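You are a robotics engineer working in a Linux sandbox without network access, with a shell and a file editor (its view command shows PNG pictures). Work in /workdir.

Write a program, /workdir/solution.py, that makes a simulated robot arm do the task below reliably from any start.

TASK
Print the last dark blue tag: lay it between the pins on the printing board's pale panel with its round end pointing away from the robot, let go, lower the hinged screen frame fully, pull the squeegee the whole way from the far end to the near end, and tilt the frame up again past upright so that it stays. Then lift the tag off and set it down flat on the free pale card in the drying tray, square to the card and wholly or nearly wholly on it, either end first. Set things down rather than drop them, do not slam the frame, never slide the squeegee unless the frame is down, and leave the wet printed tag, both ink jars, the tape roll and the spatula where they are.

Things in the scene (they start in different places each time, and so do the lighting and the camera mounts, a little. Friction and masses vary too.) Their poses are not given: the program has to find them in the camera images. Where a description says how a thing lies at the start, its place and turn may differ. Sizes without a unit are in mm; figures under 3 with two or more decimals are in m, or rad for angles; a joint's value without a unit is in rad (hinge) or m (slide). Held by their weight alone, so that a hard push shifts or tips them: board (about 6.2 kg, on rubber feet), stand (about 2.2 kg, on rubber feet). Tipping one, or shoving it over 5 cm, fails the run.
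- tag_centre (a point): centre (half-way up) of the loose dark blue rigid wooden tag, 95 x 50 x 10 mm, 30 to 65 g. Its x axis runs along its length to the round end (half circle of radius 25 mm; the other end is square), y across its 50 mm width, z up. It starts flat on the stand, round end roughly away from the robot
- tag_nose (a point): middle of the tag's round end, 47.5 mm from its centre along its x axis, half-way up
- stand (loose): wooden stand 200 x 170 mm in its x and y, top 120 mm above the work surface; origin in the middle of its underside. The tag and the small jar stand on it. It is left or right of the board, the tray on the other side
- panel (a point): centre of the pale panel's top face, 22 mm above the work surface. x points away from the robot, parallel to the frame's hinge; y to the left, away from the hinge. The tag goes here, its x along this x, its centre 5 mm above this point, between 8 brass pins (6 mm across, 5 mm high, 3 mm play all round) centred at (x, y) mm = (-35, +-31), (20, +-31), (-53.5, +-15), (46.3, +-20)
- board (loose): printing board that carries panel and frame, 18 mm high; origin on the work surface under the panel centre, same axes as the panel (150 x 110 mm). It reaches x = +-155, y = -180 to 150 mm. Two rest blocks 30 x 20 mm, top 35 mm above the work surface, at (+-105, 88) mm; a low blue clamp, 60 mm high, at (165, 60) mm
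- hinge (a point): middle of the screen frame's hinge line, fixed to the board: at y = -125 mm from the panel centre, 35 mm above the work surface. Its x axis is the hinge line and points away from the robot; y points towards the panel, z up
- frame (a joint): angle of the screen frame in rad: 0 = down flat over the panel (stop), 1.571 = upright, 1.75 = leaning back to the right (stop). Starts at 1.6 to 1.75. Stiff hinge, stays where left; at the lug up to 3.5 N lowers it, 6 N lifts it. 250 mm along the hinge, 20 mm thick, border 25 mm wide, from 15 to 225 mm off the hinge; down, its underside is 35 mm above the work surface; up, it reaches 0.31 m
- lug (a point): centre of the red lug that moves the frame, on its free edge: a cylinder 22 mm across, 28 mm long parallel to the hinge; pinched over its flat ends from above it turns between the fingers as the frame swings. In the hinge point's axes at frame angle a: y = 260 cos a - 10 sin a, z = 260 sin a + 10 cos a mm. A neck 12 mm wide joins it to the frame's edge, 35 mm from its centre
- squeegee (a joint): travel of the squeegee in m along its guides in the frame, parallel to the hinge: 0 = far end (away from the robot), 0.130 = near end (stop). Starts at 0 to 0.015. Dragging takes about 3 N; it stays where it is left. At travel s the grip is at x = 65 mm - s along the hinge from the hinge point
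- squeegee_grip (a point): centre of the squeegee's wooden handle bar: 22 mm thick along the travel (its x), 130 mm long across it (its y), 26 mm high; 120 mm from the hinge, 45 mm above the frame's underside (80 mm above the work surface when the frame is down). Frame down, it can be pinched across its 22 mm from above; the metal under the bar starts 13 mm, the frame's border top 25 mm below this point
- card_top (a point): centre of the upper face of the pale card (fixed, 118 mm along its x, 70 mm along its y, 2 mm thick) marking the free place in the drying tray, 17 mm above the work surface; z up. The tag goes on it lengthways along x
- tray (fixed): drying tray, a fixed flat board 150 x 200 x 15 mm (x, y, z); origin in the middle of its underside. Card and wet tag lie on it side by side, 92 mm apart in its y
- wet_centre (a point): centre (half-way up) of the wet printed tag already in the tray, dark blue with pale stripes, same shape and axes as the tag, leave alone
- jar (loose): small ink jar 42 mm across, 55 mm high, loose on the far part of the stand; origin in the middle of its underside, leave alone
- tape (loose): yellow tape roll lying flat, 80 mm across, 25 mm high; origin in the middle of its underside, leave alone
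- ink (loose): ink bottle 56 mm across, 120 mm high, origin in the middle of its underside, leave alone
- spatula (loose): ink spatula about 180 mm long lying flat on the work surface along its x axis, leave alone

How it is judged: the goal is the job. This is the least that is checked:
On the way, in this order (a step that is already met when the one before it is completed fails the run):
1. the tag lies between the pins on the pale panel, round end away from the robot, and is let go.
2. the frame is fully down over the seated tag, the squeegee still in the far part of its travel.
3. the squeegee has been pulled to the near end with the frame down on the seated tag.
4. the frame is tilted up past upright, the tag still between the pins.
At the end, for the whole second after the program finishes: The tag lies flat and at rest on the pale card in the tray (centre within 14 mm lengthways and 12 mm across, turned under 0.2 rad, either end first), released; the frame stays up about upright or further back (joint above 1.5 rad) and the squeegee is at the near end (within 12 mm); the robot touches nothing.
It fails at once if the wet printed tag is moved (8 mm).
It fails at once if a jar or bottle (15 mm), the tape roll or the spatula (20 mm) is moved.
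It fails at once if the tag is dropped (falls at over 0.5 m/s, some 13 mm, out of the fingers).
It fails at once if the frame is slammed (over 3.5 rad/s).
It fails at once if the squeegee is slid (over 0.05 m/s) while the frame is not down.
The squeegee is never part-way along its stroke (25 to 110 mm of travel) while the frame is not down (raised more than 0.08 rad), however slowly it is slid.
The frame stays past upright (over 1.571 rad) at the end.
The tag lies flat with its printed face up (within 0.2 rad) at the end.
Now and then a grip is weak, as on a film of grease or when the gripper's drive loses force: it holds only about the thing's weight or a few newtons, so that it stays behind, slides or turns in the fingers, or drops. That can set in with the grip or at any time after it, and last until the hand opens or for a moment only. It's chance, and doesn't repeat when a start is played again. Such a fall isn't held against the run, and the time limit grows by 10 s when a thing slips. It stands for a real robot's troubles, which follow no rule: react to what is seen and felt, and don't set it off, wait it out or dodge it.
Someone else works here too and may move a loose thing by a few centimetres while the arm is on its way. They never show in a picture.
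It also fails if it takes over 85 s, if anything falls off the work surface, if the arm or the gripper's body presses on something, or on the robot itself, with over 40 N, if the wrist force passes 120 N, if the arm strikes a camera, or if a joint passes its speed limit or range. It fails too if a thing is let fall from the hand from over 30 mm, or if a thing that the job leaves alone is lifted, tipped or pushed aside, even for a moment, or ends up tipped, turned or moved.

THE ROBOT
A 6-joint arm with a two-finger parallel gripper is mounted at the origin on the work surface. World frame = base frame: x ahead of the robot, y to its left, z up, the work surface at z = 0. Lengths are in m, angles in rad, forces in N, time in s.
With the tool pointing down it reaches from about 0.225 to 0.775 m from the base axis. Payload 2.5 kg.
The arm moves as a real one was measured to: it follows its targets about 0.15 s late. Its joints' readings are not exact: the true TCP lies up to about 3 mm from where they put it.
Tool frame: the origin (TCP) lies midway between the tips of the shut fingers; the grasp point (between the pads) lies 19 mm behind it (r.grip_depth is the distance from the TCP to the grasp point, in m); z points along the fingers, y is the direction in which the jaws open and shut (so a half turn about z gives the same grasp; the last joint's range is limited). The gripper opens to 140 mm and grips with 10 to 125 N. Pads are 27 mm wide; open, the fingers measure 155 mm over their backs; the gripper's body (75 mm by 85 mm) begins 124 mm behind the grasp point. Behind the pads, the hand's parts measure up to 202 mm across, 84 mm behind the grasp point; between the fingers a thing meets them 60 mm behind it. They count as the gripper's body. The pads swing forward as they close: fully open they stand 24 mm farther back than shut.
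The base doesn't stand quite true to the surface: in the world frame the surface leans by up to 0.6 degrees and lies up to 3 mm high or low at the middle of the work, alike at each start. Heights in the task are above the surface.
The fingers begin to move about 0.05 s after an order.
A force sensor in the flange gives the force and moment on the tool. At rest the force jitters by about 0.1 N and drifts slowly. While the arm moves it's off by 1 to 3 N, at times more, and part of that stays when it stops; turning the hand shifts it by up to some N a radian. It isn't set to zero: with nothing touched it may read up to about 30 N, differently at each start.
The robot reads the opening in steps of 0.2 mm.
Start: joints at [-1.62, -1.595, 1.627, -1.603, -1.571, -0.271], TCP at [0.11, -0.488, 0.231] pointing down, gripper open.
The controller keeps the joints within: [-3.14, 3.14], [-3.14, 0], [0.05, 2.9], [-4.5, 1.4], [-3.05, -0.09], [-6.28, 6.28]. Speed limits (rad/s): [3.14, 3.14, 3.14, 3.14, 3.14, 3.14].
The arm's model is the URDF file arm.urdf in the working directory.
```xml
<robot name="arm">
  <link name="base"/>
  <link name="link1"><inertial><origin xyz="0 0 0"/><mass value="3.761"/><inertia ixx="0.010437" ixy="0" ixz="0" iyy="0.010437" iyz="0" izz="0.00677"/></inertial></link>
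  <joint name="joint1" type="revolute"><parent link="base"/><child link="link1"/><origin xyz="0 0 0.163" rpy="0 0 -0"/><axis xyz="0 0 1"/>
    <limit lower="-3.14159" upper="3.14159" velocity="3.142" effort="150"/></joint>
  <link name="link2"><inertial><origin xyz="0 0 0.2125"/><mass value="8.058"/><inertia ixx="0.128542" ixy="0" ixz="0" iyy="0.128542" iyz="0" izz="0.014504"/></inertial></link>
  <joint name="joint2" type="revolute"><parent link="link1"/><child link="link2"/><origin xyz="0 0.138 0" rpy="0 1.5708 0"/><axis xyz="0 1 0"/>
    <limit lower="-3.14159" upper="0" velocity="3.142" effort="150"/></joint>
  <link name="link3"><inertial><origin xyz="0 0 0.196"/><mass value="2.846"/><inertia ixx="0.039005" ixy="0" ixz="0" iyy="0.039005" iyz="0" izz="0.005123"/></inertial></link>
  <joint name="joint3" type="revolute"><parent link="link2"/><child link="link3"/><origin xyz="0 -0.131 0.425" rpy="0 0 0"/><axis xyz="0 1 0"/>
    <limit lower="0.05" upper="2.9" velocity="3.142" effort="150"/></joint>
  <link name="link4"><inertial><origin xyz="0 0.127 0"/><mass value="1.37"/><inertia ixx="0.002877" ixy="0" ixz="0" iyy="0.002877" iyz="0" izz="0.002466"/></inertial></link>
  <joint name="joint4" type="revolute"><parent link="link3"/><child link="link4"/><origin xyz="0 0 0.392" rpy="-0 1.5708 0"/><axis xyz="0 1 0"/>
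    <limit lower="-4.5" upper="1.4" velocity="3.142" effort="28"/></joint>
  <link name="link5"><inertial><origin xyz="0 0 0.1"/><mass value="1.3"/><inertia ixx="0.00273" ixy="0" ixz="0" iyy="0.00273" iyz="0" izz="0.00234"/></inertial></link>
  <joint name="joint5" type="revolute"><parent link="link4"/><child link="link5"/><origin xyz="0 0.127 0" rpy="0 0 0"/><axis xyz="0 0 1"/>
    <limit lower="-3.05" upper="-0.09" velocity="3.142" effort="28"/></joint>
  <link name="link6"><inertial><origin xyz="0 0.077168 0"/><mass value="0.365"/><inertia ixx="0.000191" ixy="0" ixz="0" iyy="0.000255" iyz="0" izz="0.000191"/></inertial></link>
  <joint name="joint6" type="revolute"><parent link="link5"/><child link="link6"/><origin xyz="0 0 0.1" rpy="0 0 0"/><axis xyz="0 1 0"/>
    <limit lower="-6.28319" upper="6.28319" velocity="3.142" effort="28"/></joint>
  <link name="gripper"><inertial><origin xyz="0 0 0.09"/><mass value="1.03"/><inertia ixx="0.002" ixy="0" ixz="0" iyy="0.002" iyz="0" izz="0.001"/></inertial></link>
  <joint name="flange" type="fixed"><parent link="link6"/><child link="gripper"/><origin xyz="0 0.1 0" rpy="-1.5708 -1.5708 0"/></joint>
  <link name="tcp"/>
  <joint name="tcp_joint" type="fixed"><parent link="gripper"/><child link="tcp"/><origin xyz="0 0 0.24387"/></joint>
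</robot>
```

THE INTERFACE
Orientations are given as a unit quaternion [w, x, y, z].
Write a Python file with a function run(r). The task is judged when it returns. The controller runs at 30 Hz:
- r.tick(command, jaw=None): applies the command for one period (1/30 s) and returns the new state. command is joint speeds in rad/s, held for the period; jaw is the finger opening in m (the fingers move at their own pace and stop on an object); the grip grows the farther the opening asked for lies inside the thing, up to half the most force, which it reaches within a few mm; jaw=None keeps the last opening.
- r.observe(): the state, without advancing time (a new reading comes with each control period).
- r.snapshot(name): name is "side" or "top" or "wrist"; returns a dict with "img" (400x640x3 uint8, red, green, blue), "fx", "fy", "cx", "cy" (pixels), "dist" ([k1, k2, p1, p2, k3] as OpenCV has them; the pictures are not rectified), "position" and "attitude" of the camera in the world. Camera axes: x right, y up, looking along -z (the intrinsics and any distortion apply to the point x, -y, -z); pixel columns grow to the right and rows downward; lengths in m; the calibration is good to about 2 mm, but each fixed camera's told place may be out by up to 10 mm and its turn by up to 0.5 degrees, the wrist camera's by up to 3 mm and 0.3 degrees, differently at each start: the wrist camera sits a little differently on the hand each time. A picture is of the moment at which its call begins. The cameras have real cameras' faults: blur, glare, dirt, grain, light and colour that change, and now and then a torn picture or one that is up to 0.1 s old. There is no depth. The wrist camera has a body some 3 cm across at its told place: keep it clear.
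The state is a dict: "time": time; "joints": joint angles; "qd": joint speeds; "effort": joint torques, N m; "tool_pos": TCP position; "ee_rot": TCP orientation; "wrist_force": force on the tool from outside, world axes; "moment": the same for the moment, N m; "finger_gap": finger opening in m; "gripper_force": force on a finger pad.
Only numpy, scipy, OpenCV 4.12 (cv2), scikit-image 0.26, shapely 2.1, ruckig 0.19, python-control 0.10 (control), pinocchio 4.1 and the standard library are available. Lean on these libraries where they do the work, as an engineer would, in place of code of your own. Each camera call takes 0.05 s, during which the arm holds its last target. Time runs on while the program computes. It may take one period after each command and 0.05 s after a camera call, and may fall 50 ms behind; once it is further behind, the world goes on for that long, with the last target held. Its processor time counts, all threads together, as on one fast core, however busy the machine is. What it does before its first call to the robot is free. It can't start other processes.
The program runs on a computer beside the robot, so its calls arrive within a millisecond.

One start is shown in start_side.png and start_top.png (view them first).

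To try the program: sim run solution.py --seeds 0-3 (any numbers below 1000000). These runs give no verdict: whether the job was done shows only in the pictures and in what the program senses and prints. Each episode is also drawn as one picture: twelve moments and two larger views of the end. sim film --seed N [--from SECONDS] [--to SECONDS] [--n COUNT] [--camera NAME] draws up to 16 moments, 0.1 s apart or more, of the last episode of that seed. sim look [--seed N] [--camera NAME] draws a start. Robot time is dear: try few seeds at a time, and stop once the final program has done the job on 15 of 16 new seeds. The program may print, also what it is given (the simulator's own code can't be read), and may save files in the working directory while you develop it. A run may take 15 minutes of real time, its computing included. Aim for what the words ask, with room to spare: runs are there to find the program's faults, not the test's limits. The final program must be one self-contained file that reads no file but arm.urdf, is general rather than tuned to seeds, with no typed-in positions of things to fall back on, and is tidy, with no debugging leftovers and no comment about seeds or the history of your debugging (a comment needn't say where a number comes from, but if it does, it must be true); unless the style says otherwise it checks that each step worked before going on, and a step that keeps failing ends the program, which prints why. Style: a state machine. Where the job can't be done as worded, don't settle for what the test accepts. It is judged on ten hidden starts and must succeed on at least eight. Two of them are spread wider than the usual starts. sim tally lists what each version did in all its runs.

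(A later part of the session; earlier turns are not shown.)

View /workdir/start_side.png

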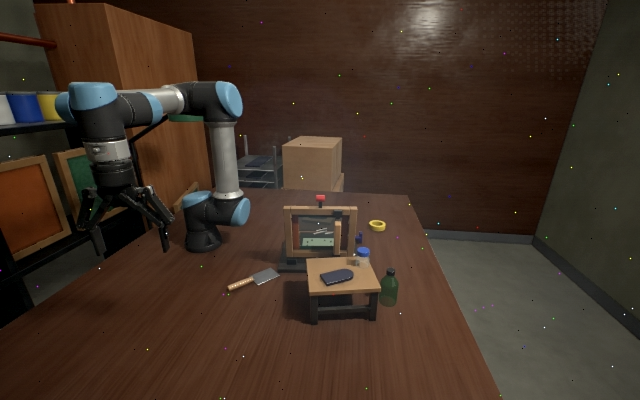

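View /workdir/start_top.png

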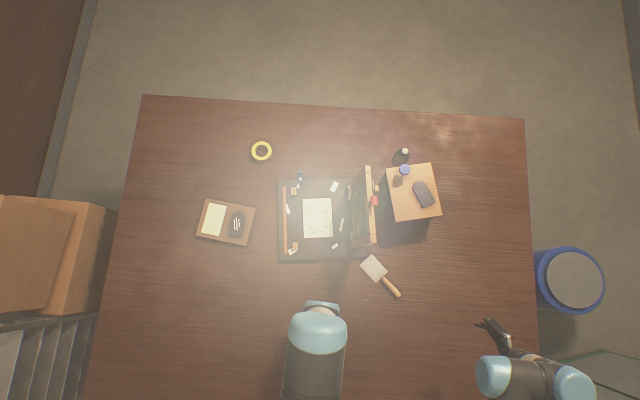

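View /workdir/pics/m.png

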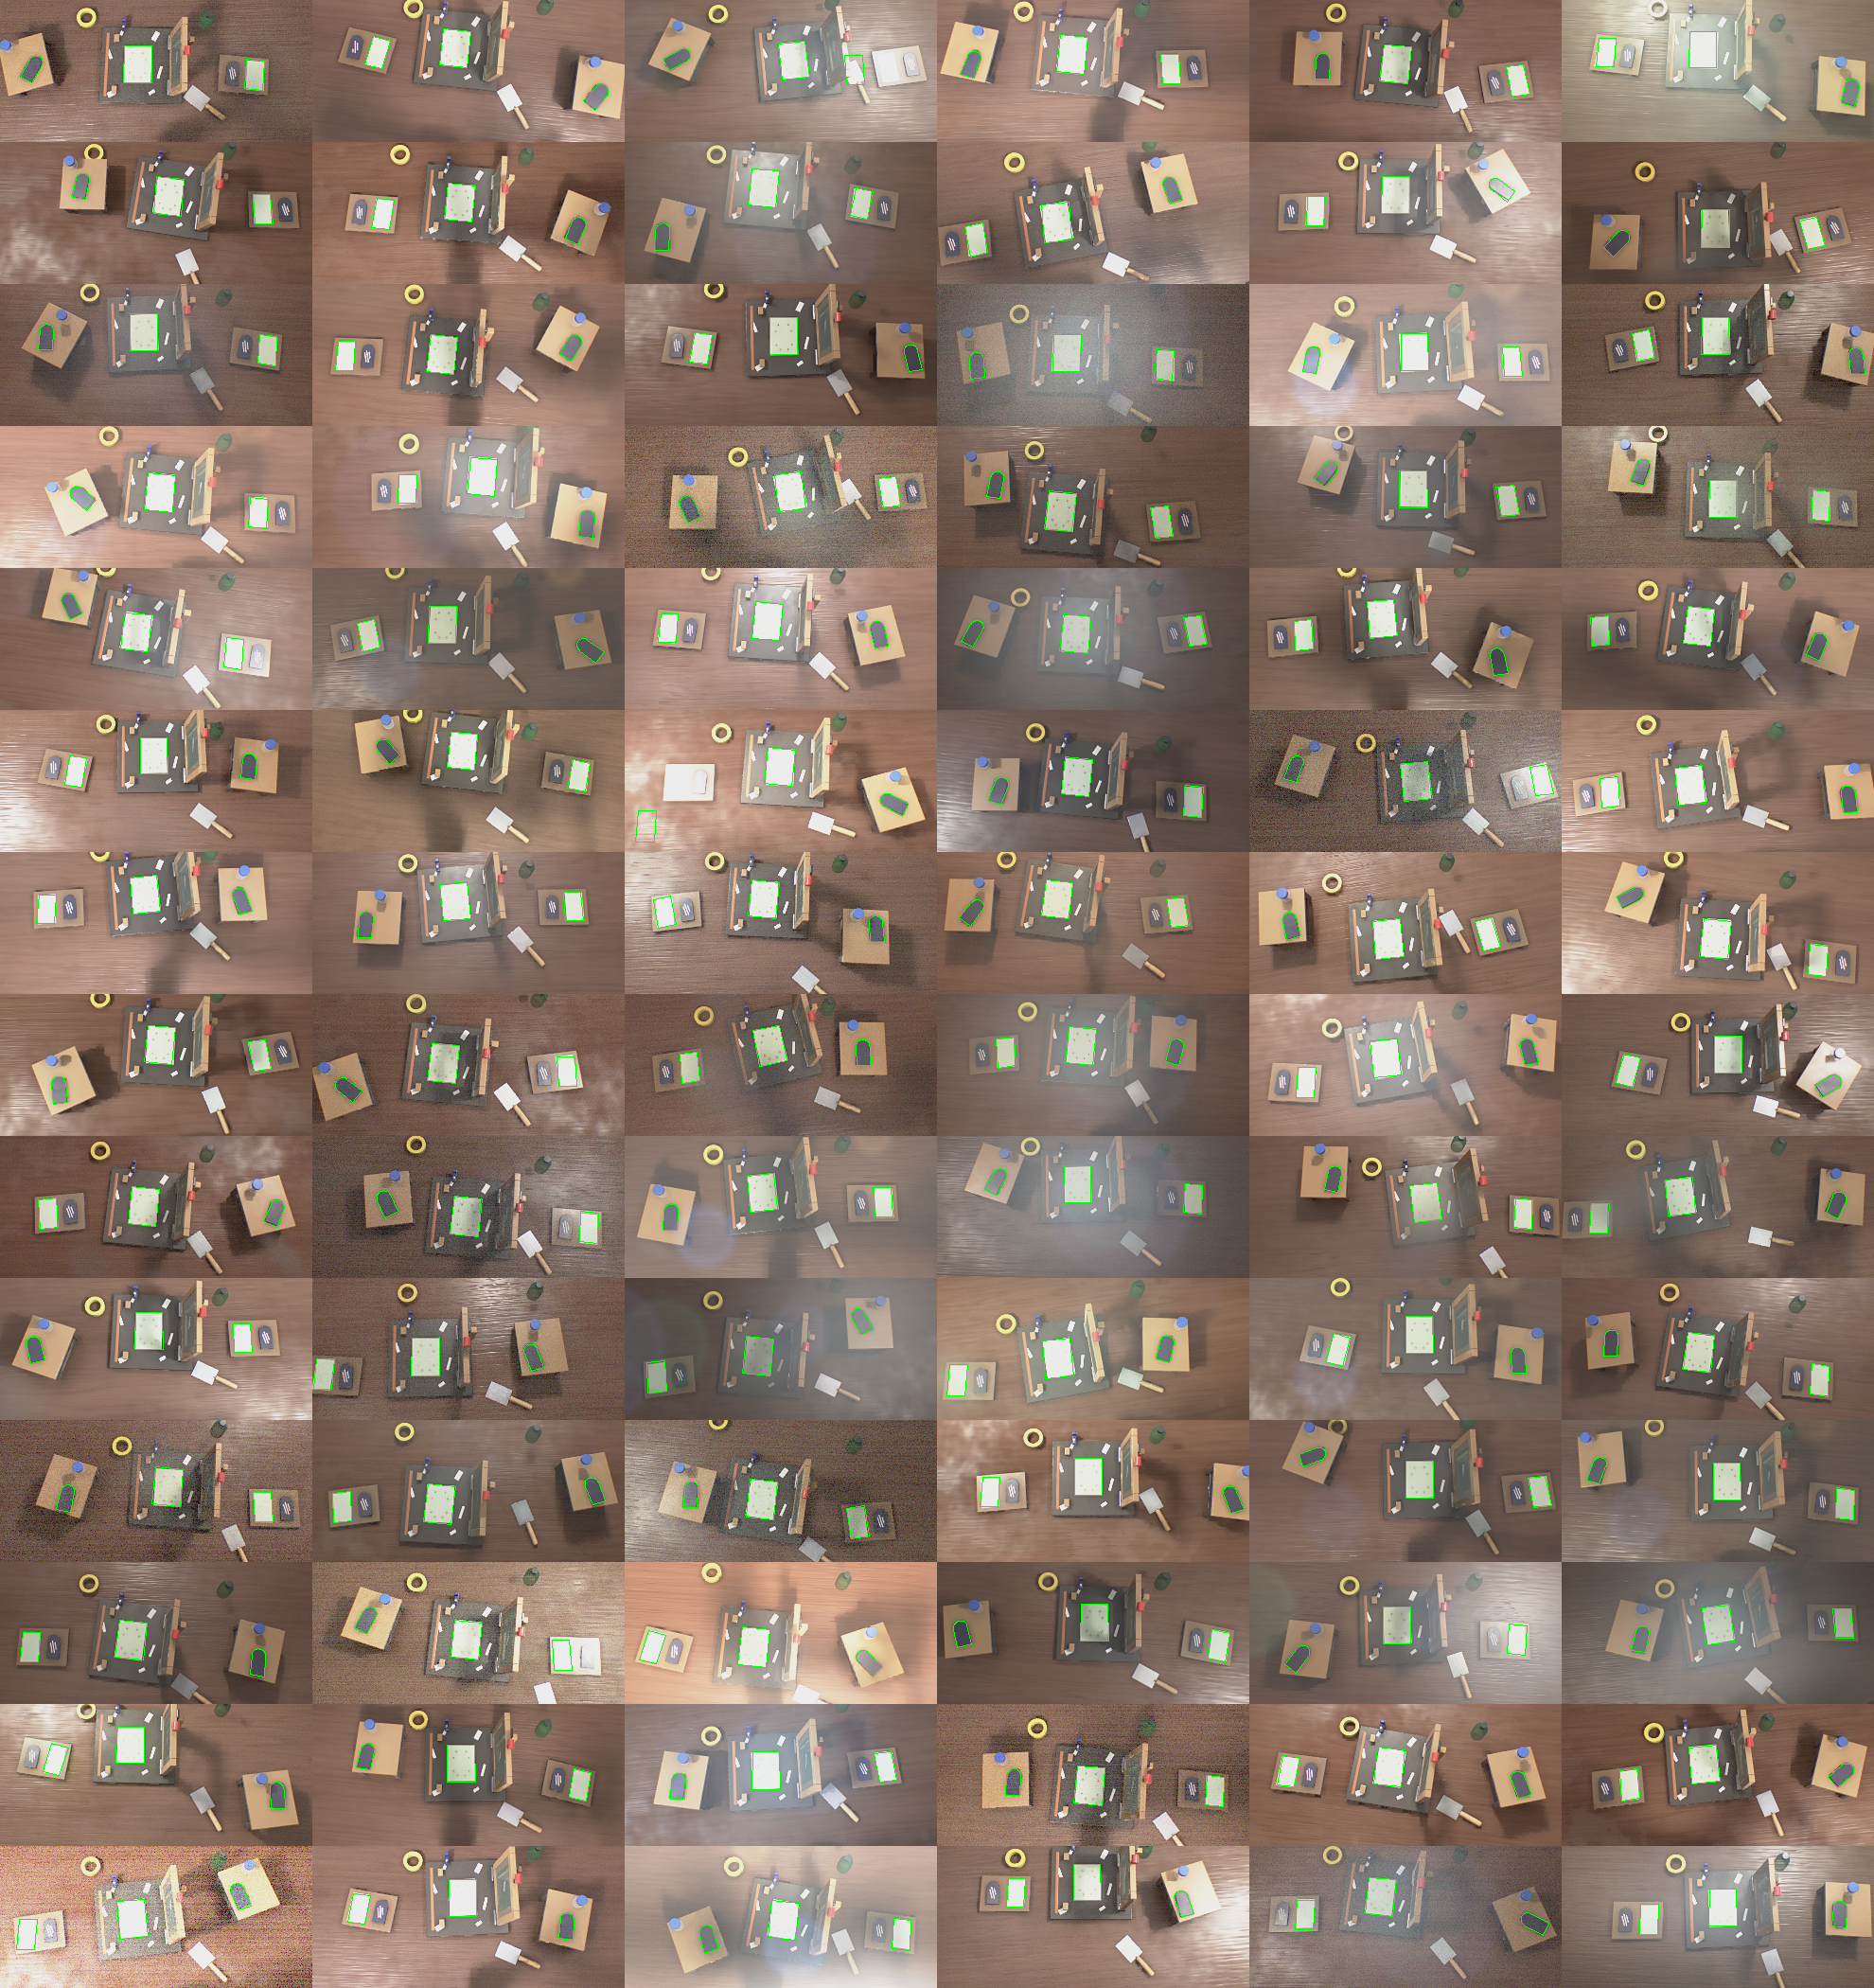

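```bash
cd /workdir; cat core.py > p1.py; cat >> p1.py <<'E'
import pickle,time
def run(r):
    np.set_printoptions(precision=4,suppress=True,linewidth=200)
    a=Arm(r); out=[]
    def look(n,l):
        sh=[r.snapshot(n) for _ in range(3)]; out.append((l,sh,a.pose())); return View(sh)
    panel,card,tag,sc=survey(look('top','top')); print(panel,card,tag,sc)
    def up(p,z=0.37): p=p.copy(); p[2]=z; return p
    a.move(up(a.target)); a.move(up(tag)); a.move(offset(tag,z=0.07)); a.wait(.3)
    s,tag=search(look('wrist','tag'),TAG_LOOK,RED,tag,(.06,.06),tag[3]+np.arange(-.3,.3,.03),.0015); print(s,tag)
    a.wait(.1,0.07); a.move(offset(tag,x=-.0075,z=0.012)); a.wait(.3); look('wrist','tag2'); print(a.pose()-a.target)
    f0=a.state['wrist_force'].copy()
    for i in range(80):
        a.step(a.target-(0,0,0.02*DT,0)); f=a.state['wrist_force']-f0
        if i%4==0 or f[2]>1: print(a.target[2].round(4),a.pose()[2].round(4),f)
        if f[2]>4: break
    p=a.pose()
    for i in range(8):
        a.step(up(a.target,min(a.target[2]+.0015,p[2]+.004))); print(a.target[2].round(4),a.pose()[2].round(4),a.state['wrist_force']-f0,a.state['finger_gap'])
    for i in range(16):
        a.step(jaw=.04); print(a.state['finger_gap'],a.state['gripper_force'],a.state['wrist_force']-f0)
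    a.move(offset(a.target,z=.02)); a.wait(.3); look('wrist','held')
    a.move(up(a.target)); a.move(up(offset(panel,y=-.15,yaw=-np.pi/2),.35)); a.wait(.3); look('wrist','lug')
    a.move(up(offset(panel,y=-.15,yaw=np.pi/2),.35)); a.wait(.3); look('wrist','lug2')
    a.move(up(panel)); a.move(offset(panel,z=.08)); a.wait(.3); look('wrist','panel')
    a.move(offset(panel,z=.015))
    for i in range(12): a.step(); print(a.pose()-a.target)
    look('wrist','panel2')
    a.move(up(panel)); a.move(up(card)); a.move(up(card,.2)); a.wait(.3); look('wrist','card');a.move(up(card,.06)); a.wait(.3); look('wrist','card2')
    pickle.dump(out,open('d/p1_%.3f.pkl'%panel[0],'wb'))
E
time sim run p1.py --seeds 0-1; python3 -c "
import pickle,glob,cv2,numpy as np
for k,f in enumerate(glob.glob('d/p1*')):
    ims=[s[1][0]['img'][...,::-1] for s in pickle.load(open(f,'rb'))]
    cv2.imwrite(f'pics/m{k}.png',np.vstack([np.hstack(ims[i:i+3]) for i in range(0,9,3)]))
"
```

View /workdir/pics/m0.png

View /workdir/pics/m1.png

```text
seed 0: ran (27.0 s)
  peaks (forces smoothed over 0.04 s; joint_speed as a share of its limit): {'wrist_N': 14.34, 'joint_speed': 0.72}
  printed:
    [ 0.5    0.03   0.022 -0.   ] [ 0.434 -0.38   0.017  0.12 ] [0.49  0.454 0.13  0.15 ] (0.8991982936859131, 0.882287859916687, 0.889613151550293, 0.7739028930664062, 0.6252185702323914)
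    0.8972649574279785 [0.481  0.4525 0.13   0.21  ]
    [ 0.      0.      0.0002 -0.0003]
    0.1413 0.142 [0.1388 0.2479 0.3397]
    0.1387 0.141 [-0.3242  0.3248  0.4963]
    0.136 0.1387 [-0.3049  0.4104  0.4829]
    0.1333 0.136 [-0.154   0.1645 -0.5688]
    0.1307 0.1334 [ 0.1357 -0.316   0.337 ]
    0.128 0.1307 [0.269  0.1222 0.2027]
    0.1253 0.1281 [-0.1259 -0.1192  0.215 ]
    0.1227 0.1254 [ 0.3013  0.6809 -0.4543]
    0.12 0.1227 [-0.1042  1.149   0.4858]
    0.1173 0.12 [ 0.0882  0.6767 -0.1808]
    0.1153 0.1181 [-1.6873  0.1372  8.0172]
    0.1168 0.1178 [-4.4551 -3.1042 14.5934] 0.070112
    0.1183 0.1177 [-5.4029 -3.9681 16.2397] 0.070112
    0.1198 0.1179 [-3.9329 -3.5608 11.7516] 0.070112
    0.1213 0.1181 [-1.7237 -1.5732  3.4451] 0.070112
    0.1221 0.1185 [-0.2127  0.0544 -0.2612] 0.069888
    0.1221 0.1192 [-0.6368 -0.7069  0.4721] 0.069888
    0.1221 0.12 [-0.611   0.0916  0.3324] 0.069888
    0.1221 0.1207 [-0.3896  0.1044  0.1983] 0.069888
    0.069888 0.0 [-0.3632  0.2803  0.3983]
    0.067648 0.0 [-0.0156 -0.082  -0.0663]
    0.060032 0.0 [-0.2583  0.1117 -0.6407]
    0.051744 0.0 [-0.6942  0.22   -0.6717]
    0.046144 63.24518148867355 [-2.2024 -1.1291  2.0313]
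    0.046144 63.14001605755038 [-0.6474 -0.1559  3.4681]
    0.046144 63.157940528126346 [-0.2723  0.0433  3.4813]
    0.046144 63.155032472604944 [-0.5008  0.4087  3.4306]
    0.046144 63.153325208913884 [-0.2671  0.3     3.6314]
    0.046144 63.151583829130686 [-0.4764  0.3478  3.2585]
    0.046144 63.150841328715615 [-0.1855  0.6153  3.3259]
    0.046144 63.15019737088733 [-0.6466  0.5512  3.1512]
    0.046144 63.14869155647102 [-0.1312  0.4159  3.3473]
    0.046144 63.14899393930318 [-0.3727  0.3413  3.2619]
    0.046144 63.14809026209332 [-0.4495  0.2991  3.4014]
    0.046144 63.1484065370023 [-0.5609  0.6241  3.6115]
    [-0.0002  0.      0.0082 -0.    ]
    [-0.0003  0.0001  0.0052 -0.0001]
    [-0.0003  0.      0.0033 -0.0001]
    [-0.0003  0.      0.0021 -0.    ]
    [-0.0002  0.      0.0013 -0.    ]
    [-0.0002  0.      0.0008 -0.    ]
    [-0.0001  0.      0.0005 -0.    ]
    [-0.0001  0.      0.0003 -0.    ]
    [-0.0001  0.      0.0002 -0.    ]
    [-0.0001  0.      0.0001 -0.    ]
    [-0.0001  0.      0.     -0.    ]
    [-0.  0.  0. -0.]
seed 1: ran (26.0 s)
  peaks (forces smoothed over 0.04 s; joint_speed as a share of its limit): {'wrist_N': 18.01, 'joint_speed': 0.72}
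  printed:
    [ 0.515  0.06   0.022 -0.1  ] [ 0.458 -0.314  0.017  0.12 ] [0.394 0.368 0.13  0.15 ] (0.9171693325042725, 0.9075689911842346, 0.8998731374740601, 0.7563607096672058, 0.7100725769996643)
    0.9223794341087341 [0.4045 0.356  0.13   0.15  ]
    [-0.      0.      0.0002 -0.    ]
    0.1413 0.142 [-0.2697 -0.3021  0.3055]
    0.1387 0.141 [0.2657 0.2147 0.6315]
    0.136 0.1387 [-0.2827 -0.652   0.3207]
    0.1333 0.136 [ 0.2928 -0.0929 -0.1733]
    0.1307 0.1334 [-0.0274  0.0178  0.523 ]
    0.128 0.1307 [ 0.1165 -0.6328  0.9598]
    0.1253 0.1281 [0.1673 0.0075 0.4687]
    0.1227 0.1254 [-0.4911 -1.0199  0.5871]
    0.12 0.1227 [-0.0923 -0.2369  0.6678]
    0.1173 0.1201 [-0.2899 -0.1315 -0.1222]
    0.1153 0.1181 [-0.6568 -0.5972  7.7714]
    0.1168 0.1178 [-5.1288 -4.3041 18.8335] 0.070112
    0.1183 0.1177 [-6.357  -5.1657 20.8431] 0.070112
    0.1198 0.1178 [-5.0015 -4.2101 16.0419] 0.070112
    0.1213 0.1181 [-2.2181 -2.0336  5.4854] 0.070112
    0.1221 0.1185 [ 0.4    -0.5968 -0.2574] 0.069888
    0.1221 0.1192 [-0.4076 -0.8611  0.1775] 0.069888
    0.1221 0.12 [ 0.8013 -0.6534  0.6281] 0.069888
    0.1221 0.1207 [ 0.347  -0.8425  0.7865] 0.069888
    0.069888 0.0 [ 0.3497 -0.3718  0.7989]
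    0.067648 0.0 [ 0.1093 -0.0413  0.0125]
    0.060032 0.0 [ 0.3034 -0.531   0.3214]
    0.051744 0.0 [ 0.0233 -0.5066  0.3803]
    0.046368 62.11376917672169 [-2.0102 -2.1167  4.7294]
    0.046368 62.133116692602925 [-0.0185 -0.4185  5.4255]
    0.046368 62.13893967025797 [-0.2777 -0.0131  5.3438]
    0.046368 62.13105171787902 [-0.1852 -0.3954  5.3674]
    0.046368 62.126769640817656 [-0.2088  0.0083  5.3156]
    0.046368 62.12518775741046 [-0.4438 -0.2185  5.2296]
    0.046368 62.12363075450412 [-0.0916 -0.1888  5.347 ]
    0.046368 62.122177722339984 [-0.075  -0.0355  5.4431]
    0.046368 62.12155566736328 [-0.0944 -0.186   5.515 ]
    0.046368 62.1204758118256 [0.041  0.0931 5.1617]
    0.046368 62.12097613613878 [-0.0292 -0.1884  5.135 ]
    0.046368 62.121374012422166 [-0.4389 -0.1481  5.6009]
    [-0.0002  0.      0.0082 -0.    ]
    [-0.0003  0.      0.0052 -0.    ]
    [-0.0003  0.      0.0033 -0.    ]
    [-0.0002  0.      0.0021 -0.    ]
    [-0.0002  0.      0.0013 -0.    ]
    [-0.0002  0.      0.0008 -0.    ]
    [-0.0001  0.      0.0005 -0.    ]
    [-0.0001  0.      0.0003 -0.    ]
    [-0.0001  0.      0.0002 -0.    ]
    [-0.0001  0.      0.0001 -0.    ]
    [-0.0001  0.      0.      0.    ]
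    [-0.  0.  0.  0.]
seed 0 drawn, picture: /workdir/pics/film_4_0.png
seed 1 drawn, picture: /workdir/pics/film_4_1.png
2 run

real	0m37.999s
user	0m0.031s
sys	0m0.009s
```

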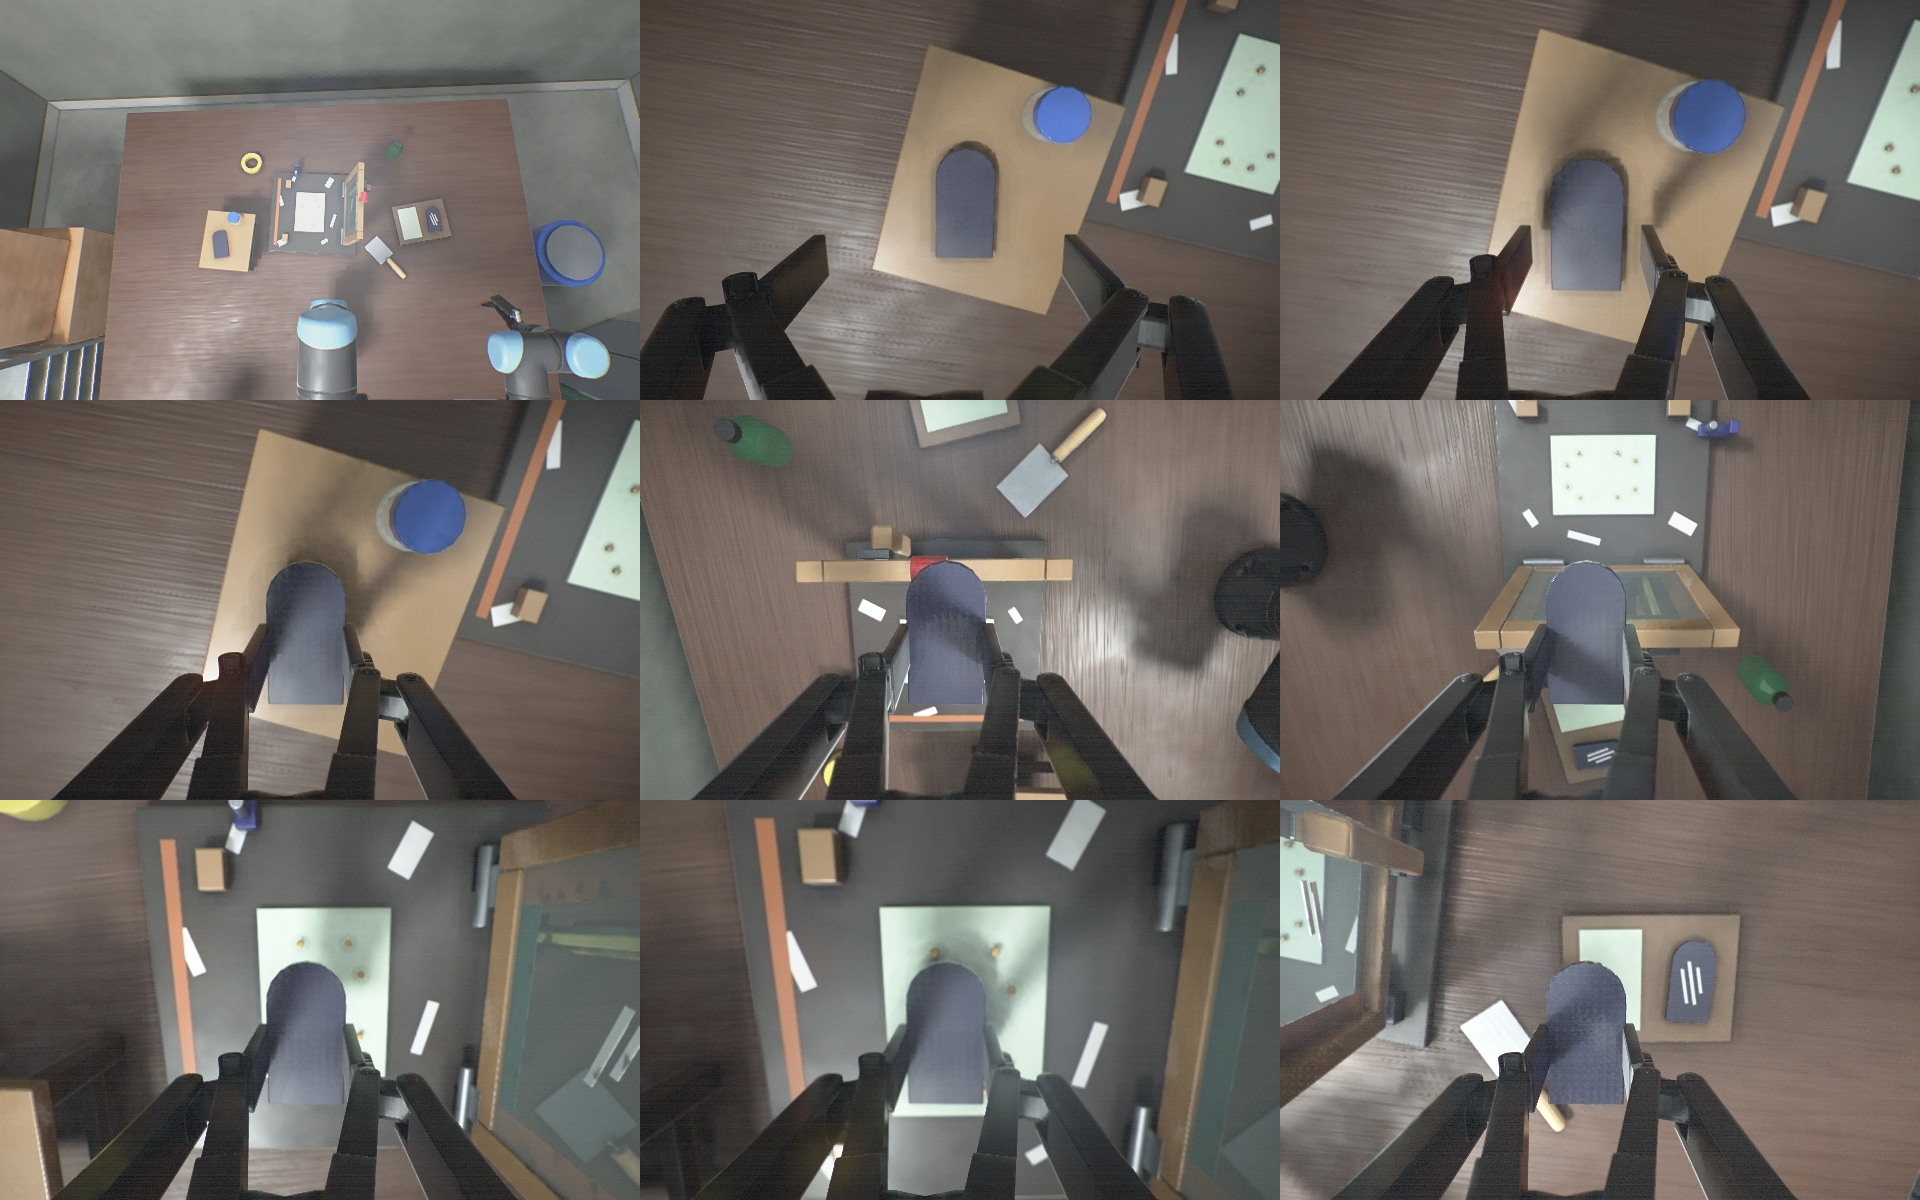

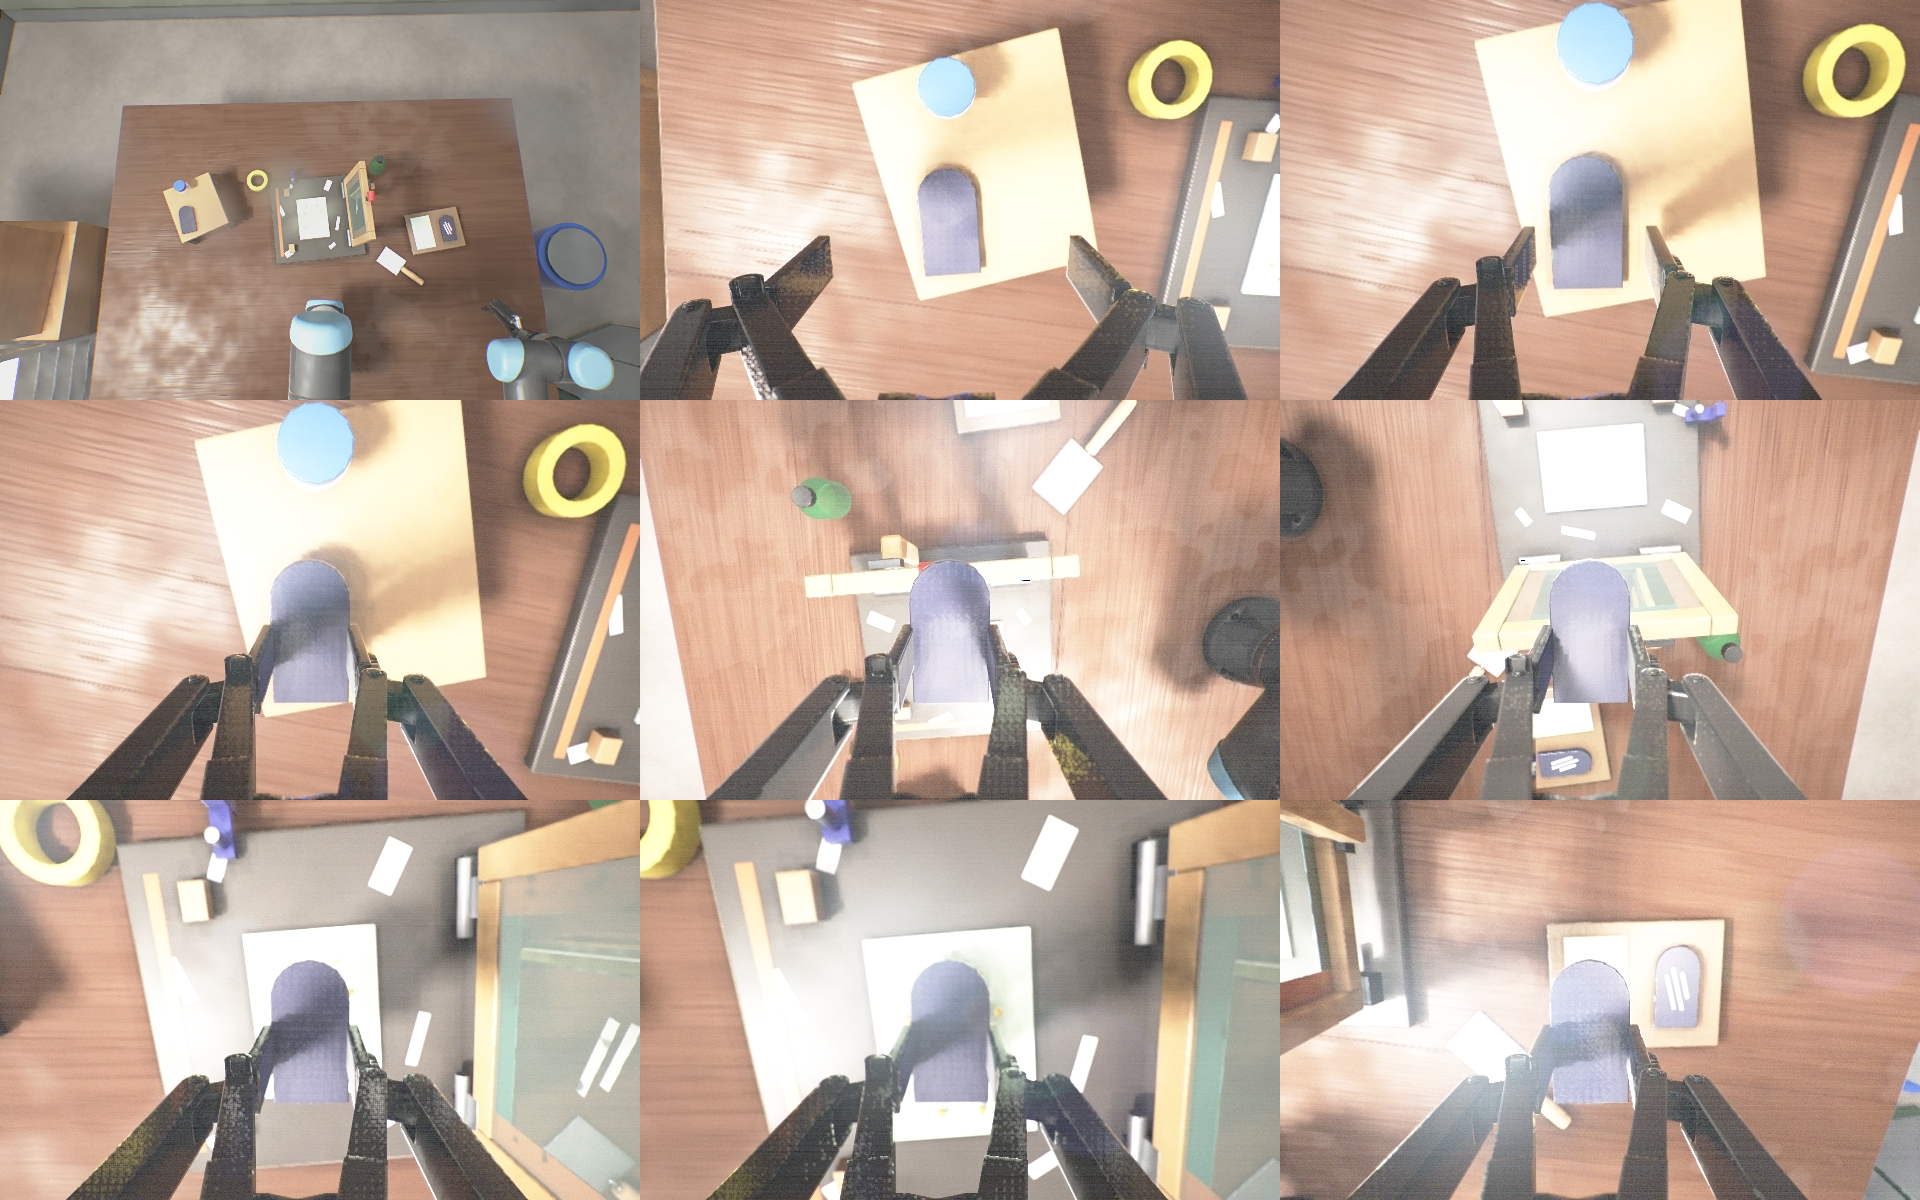

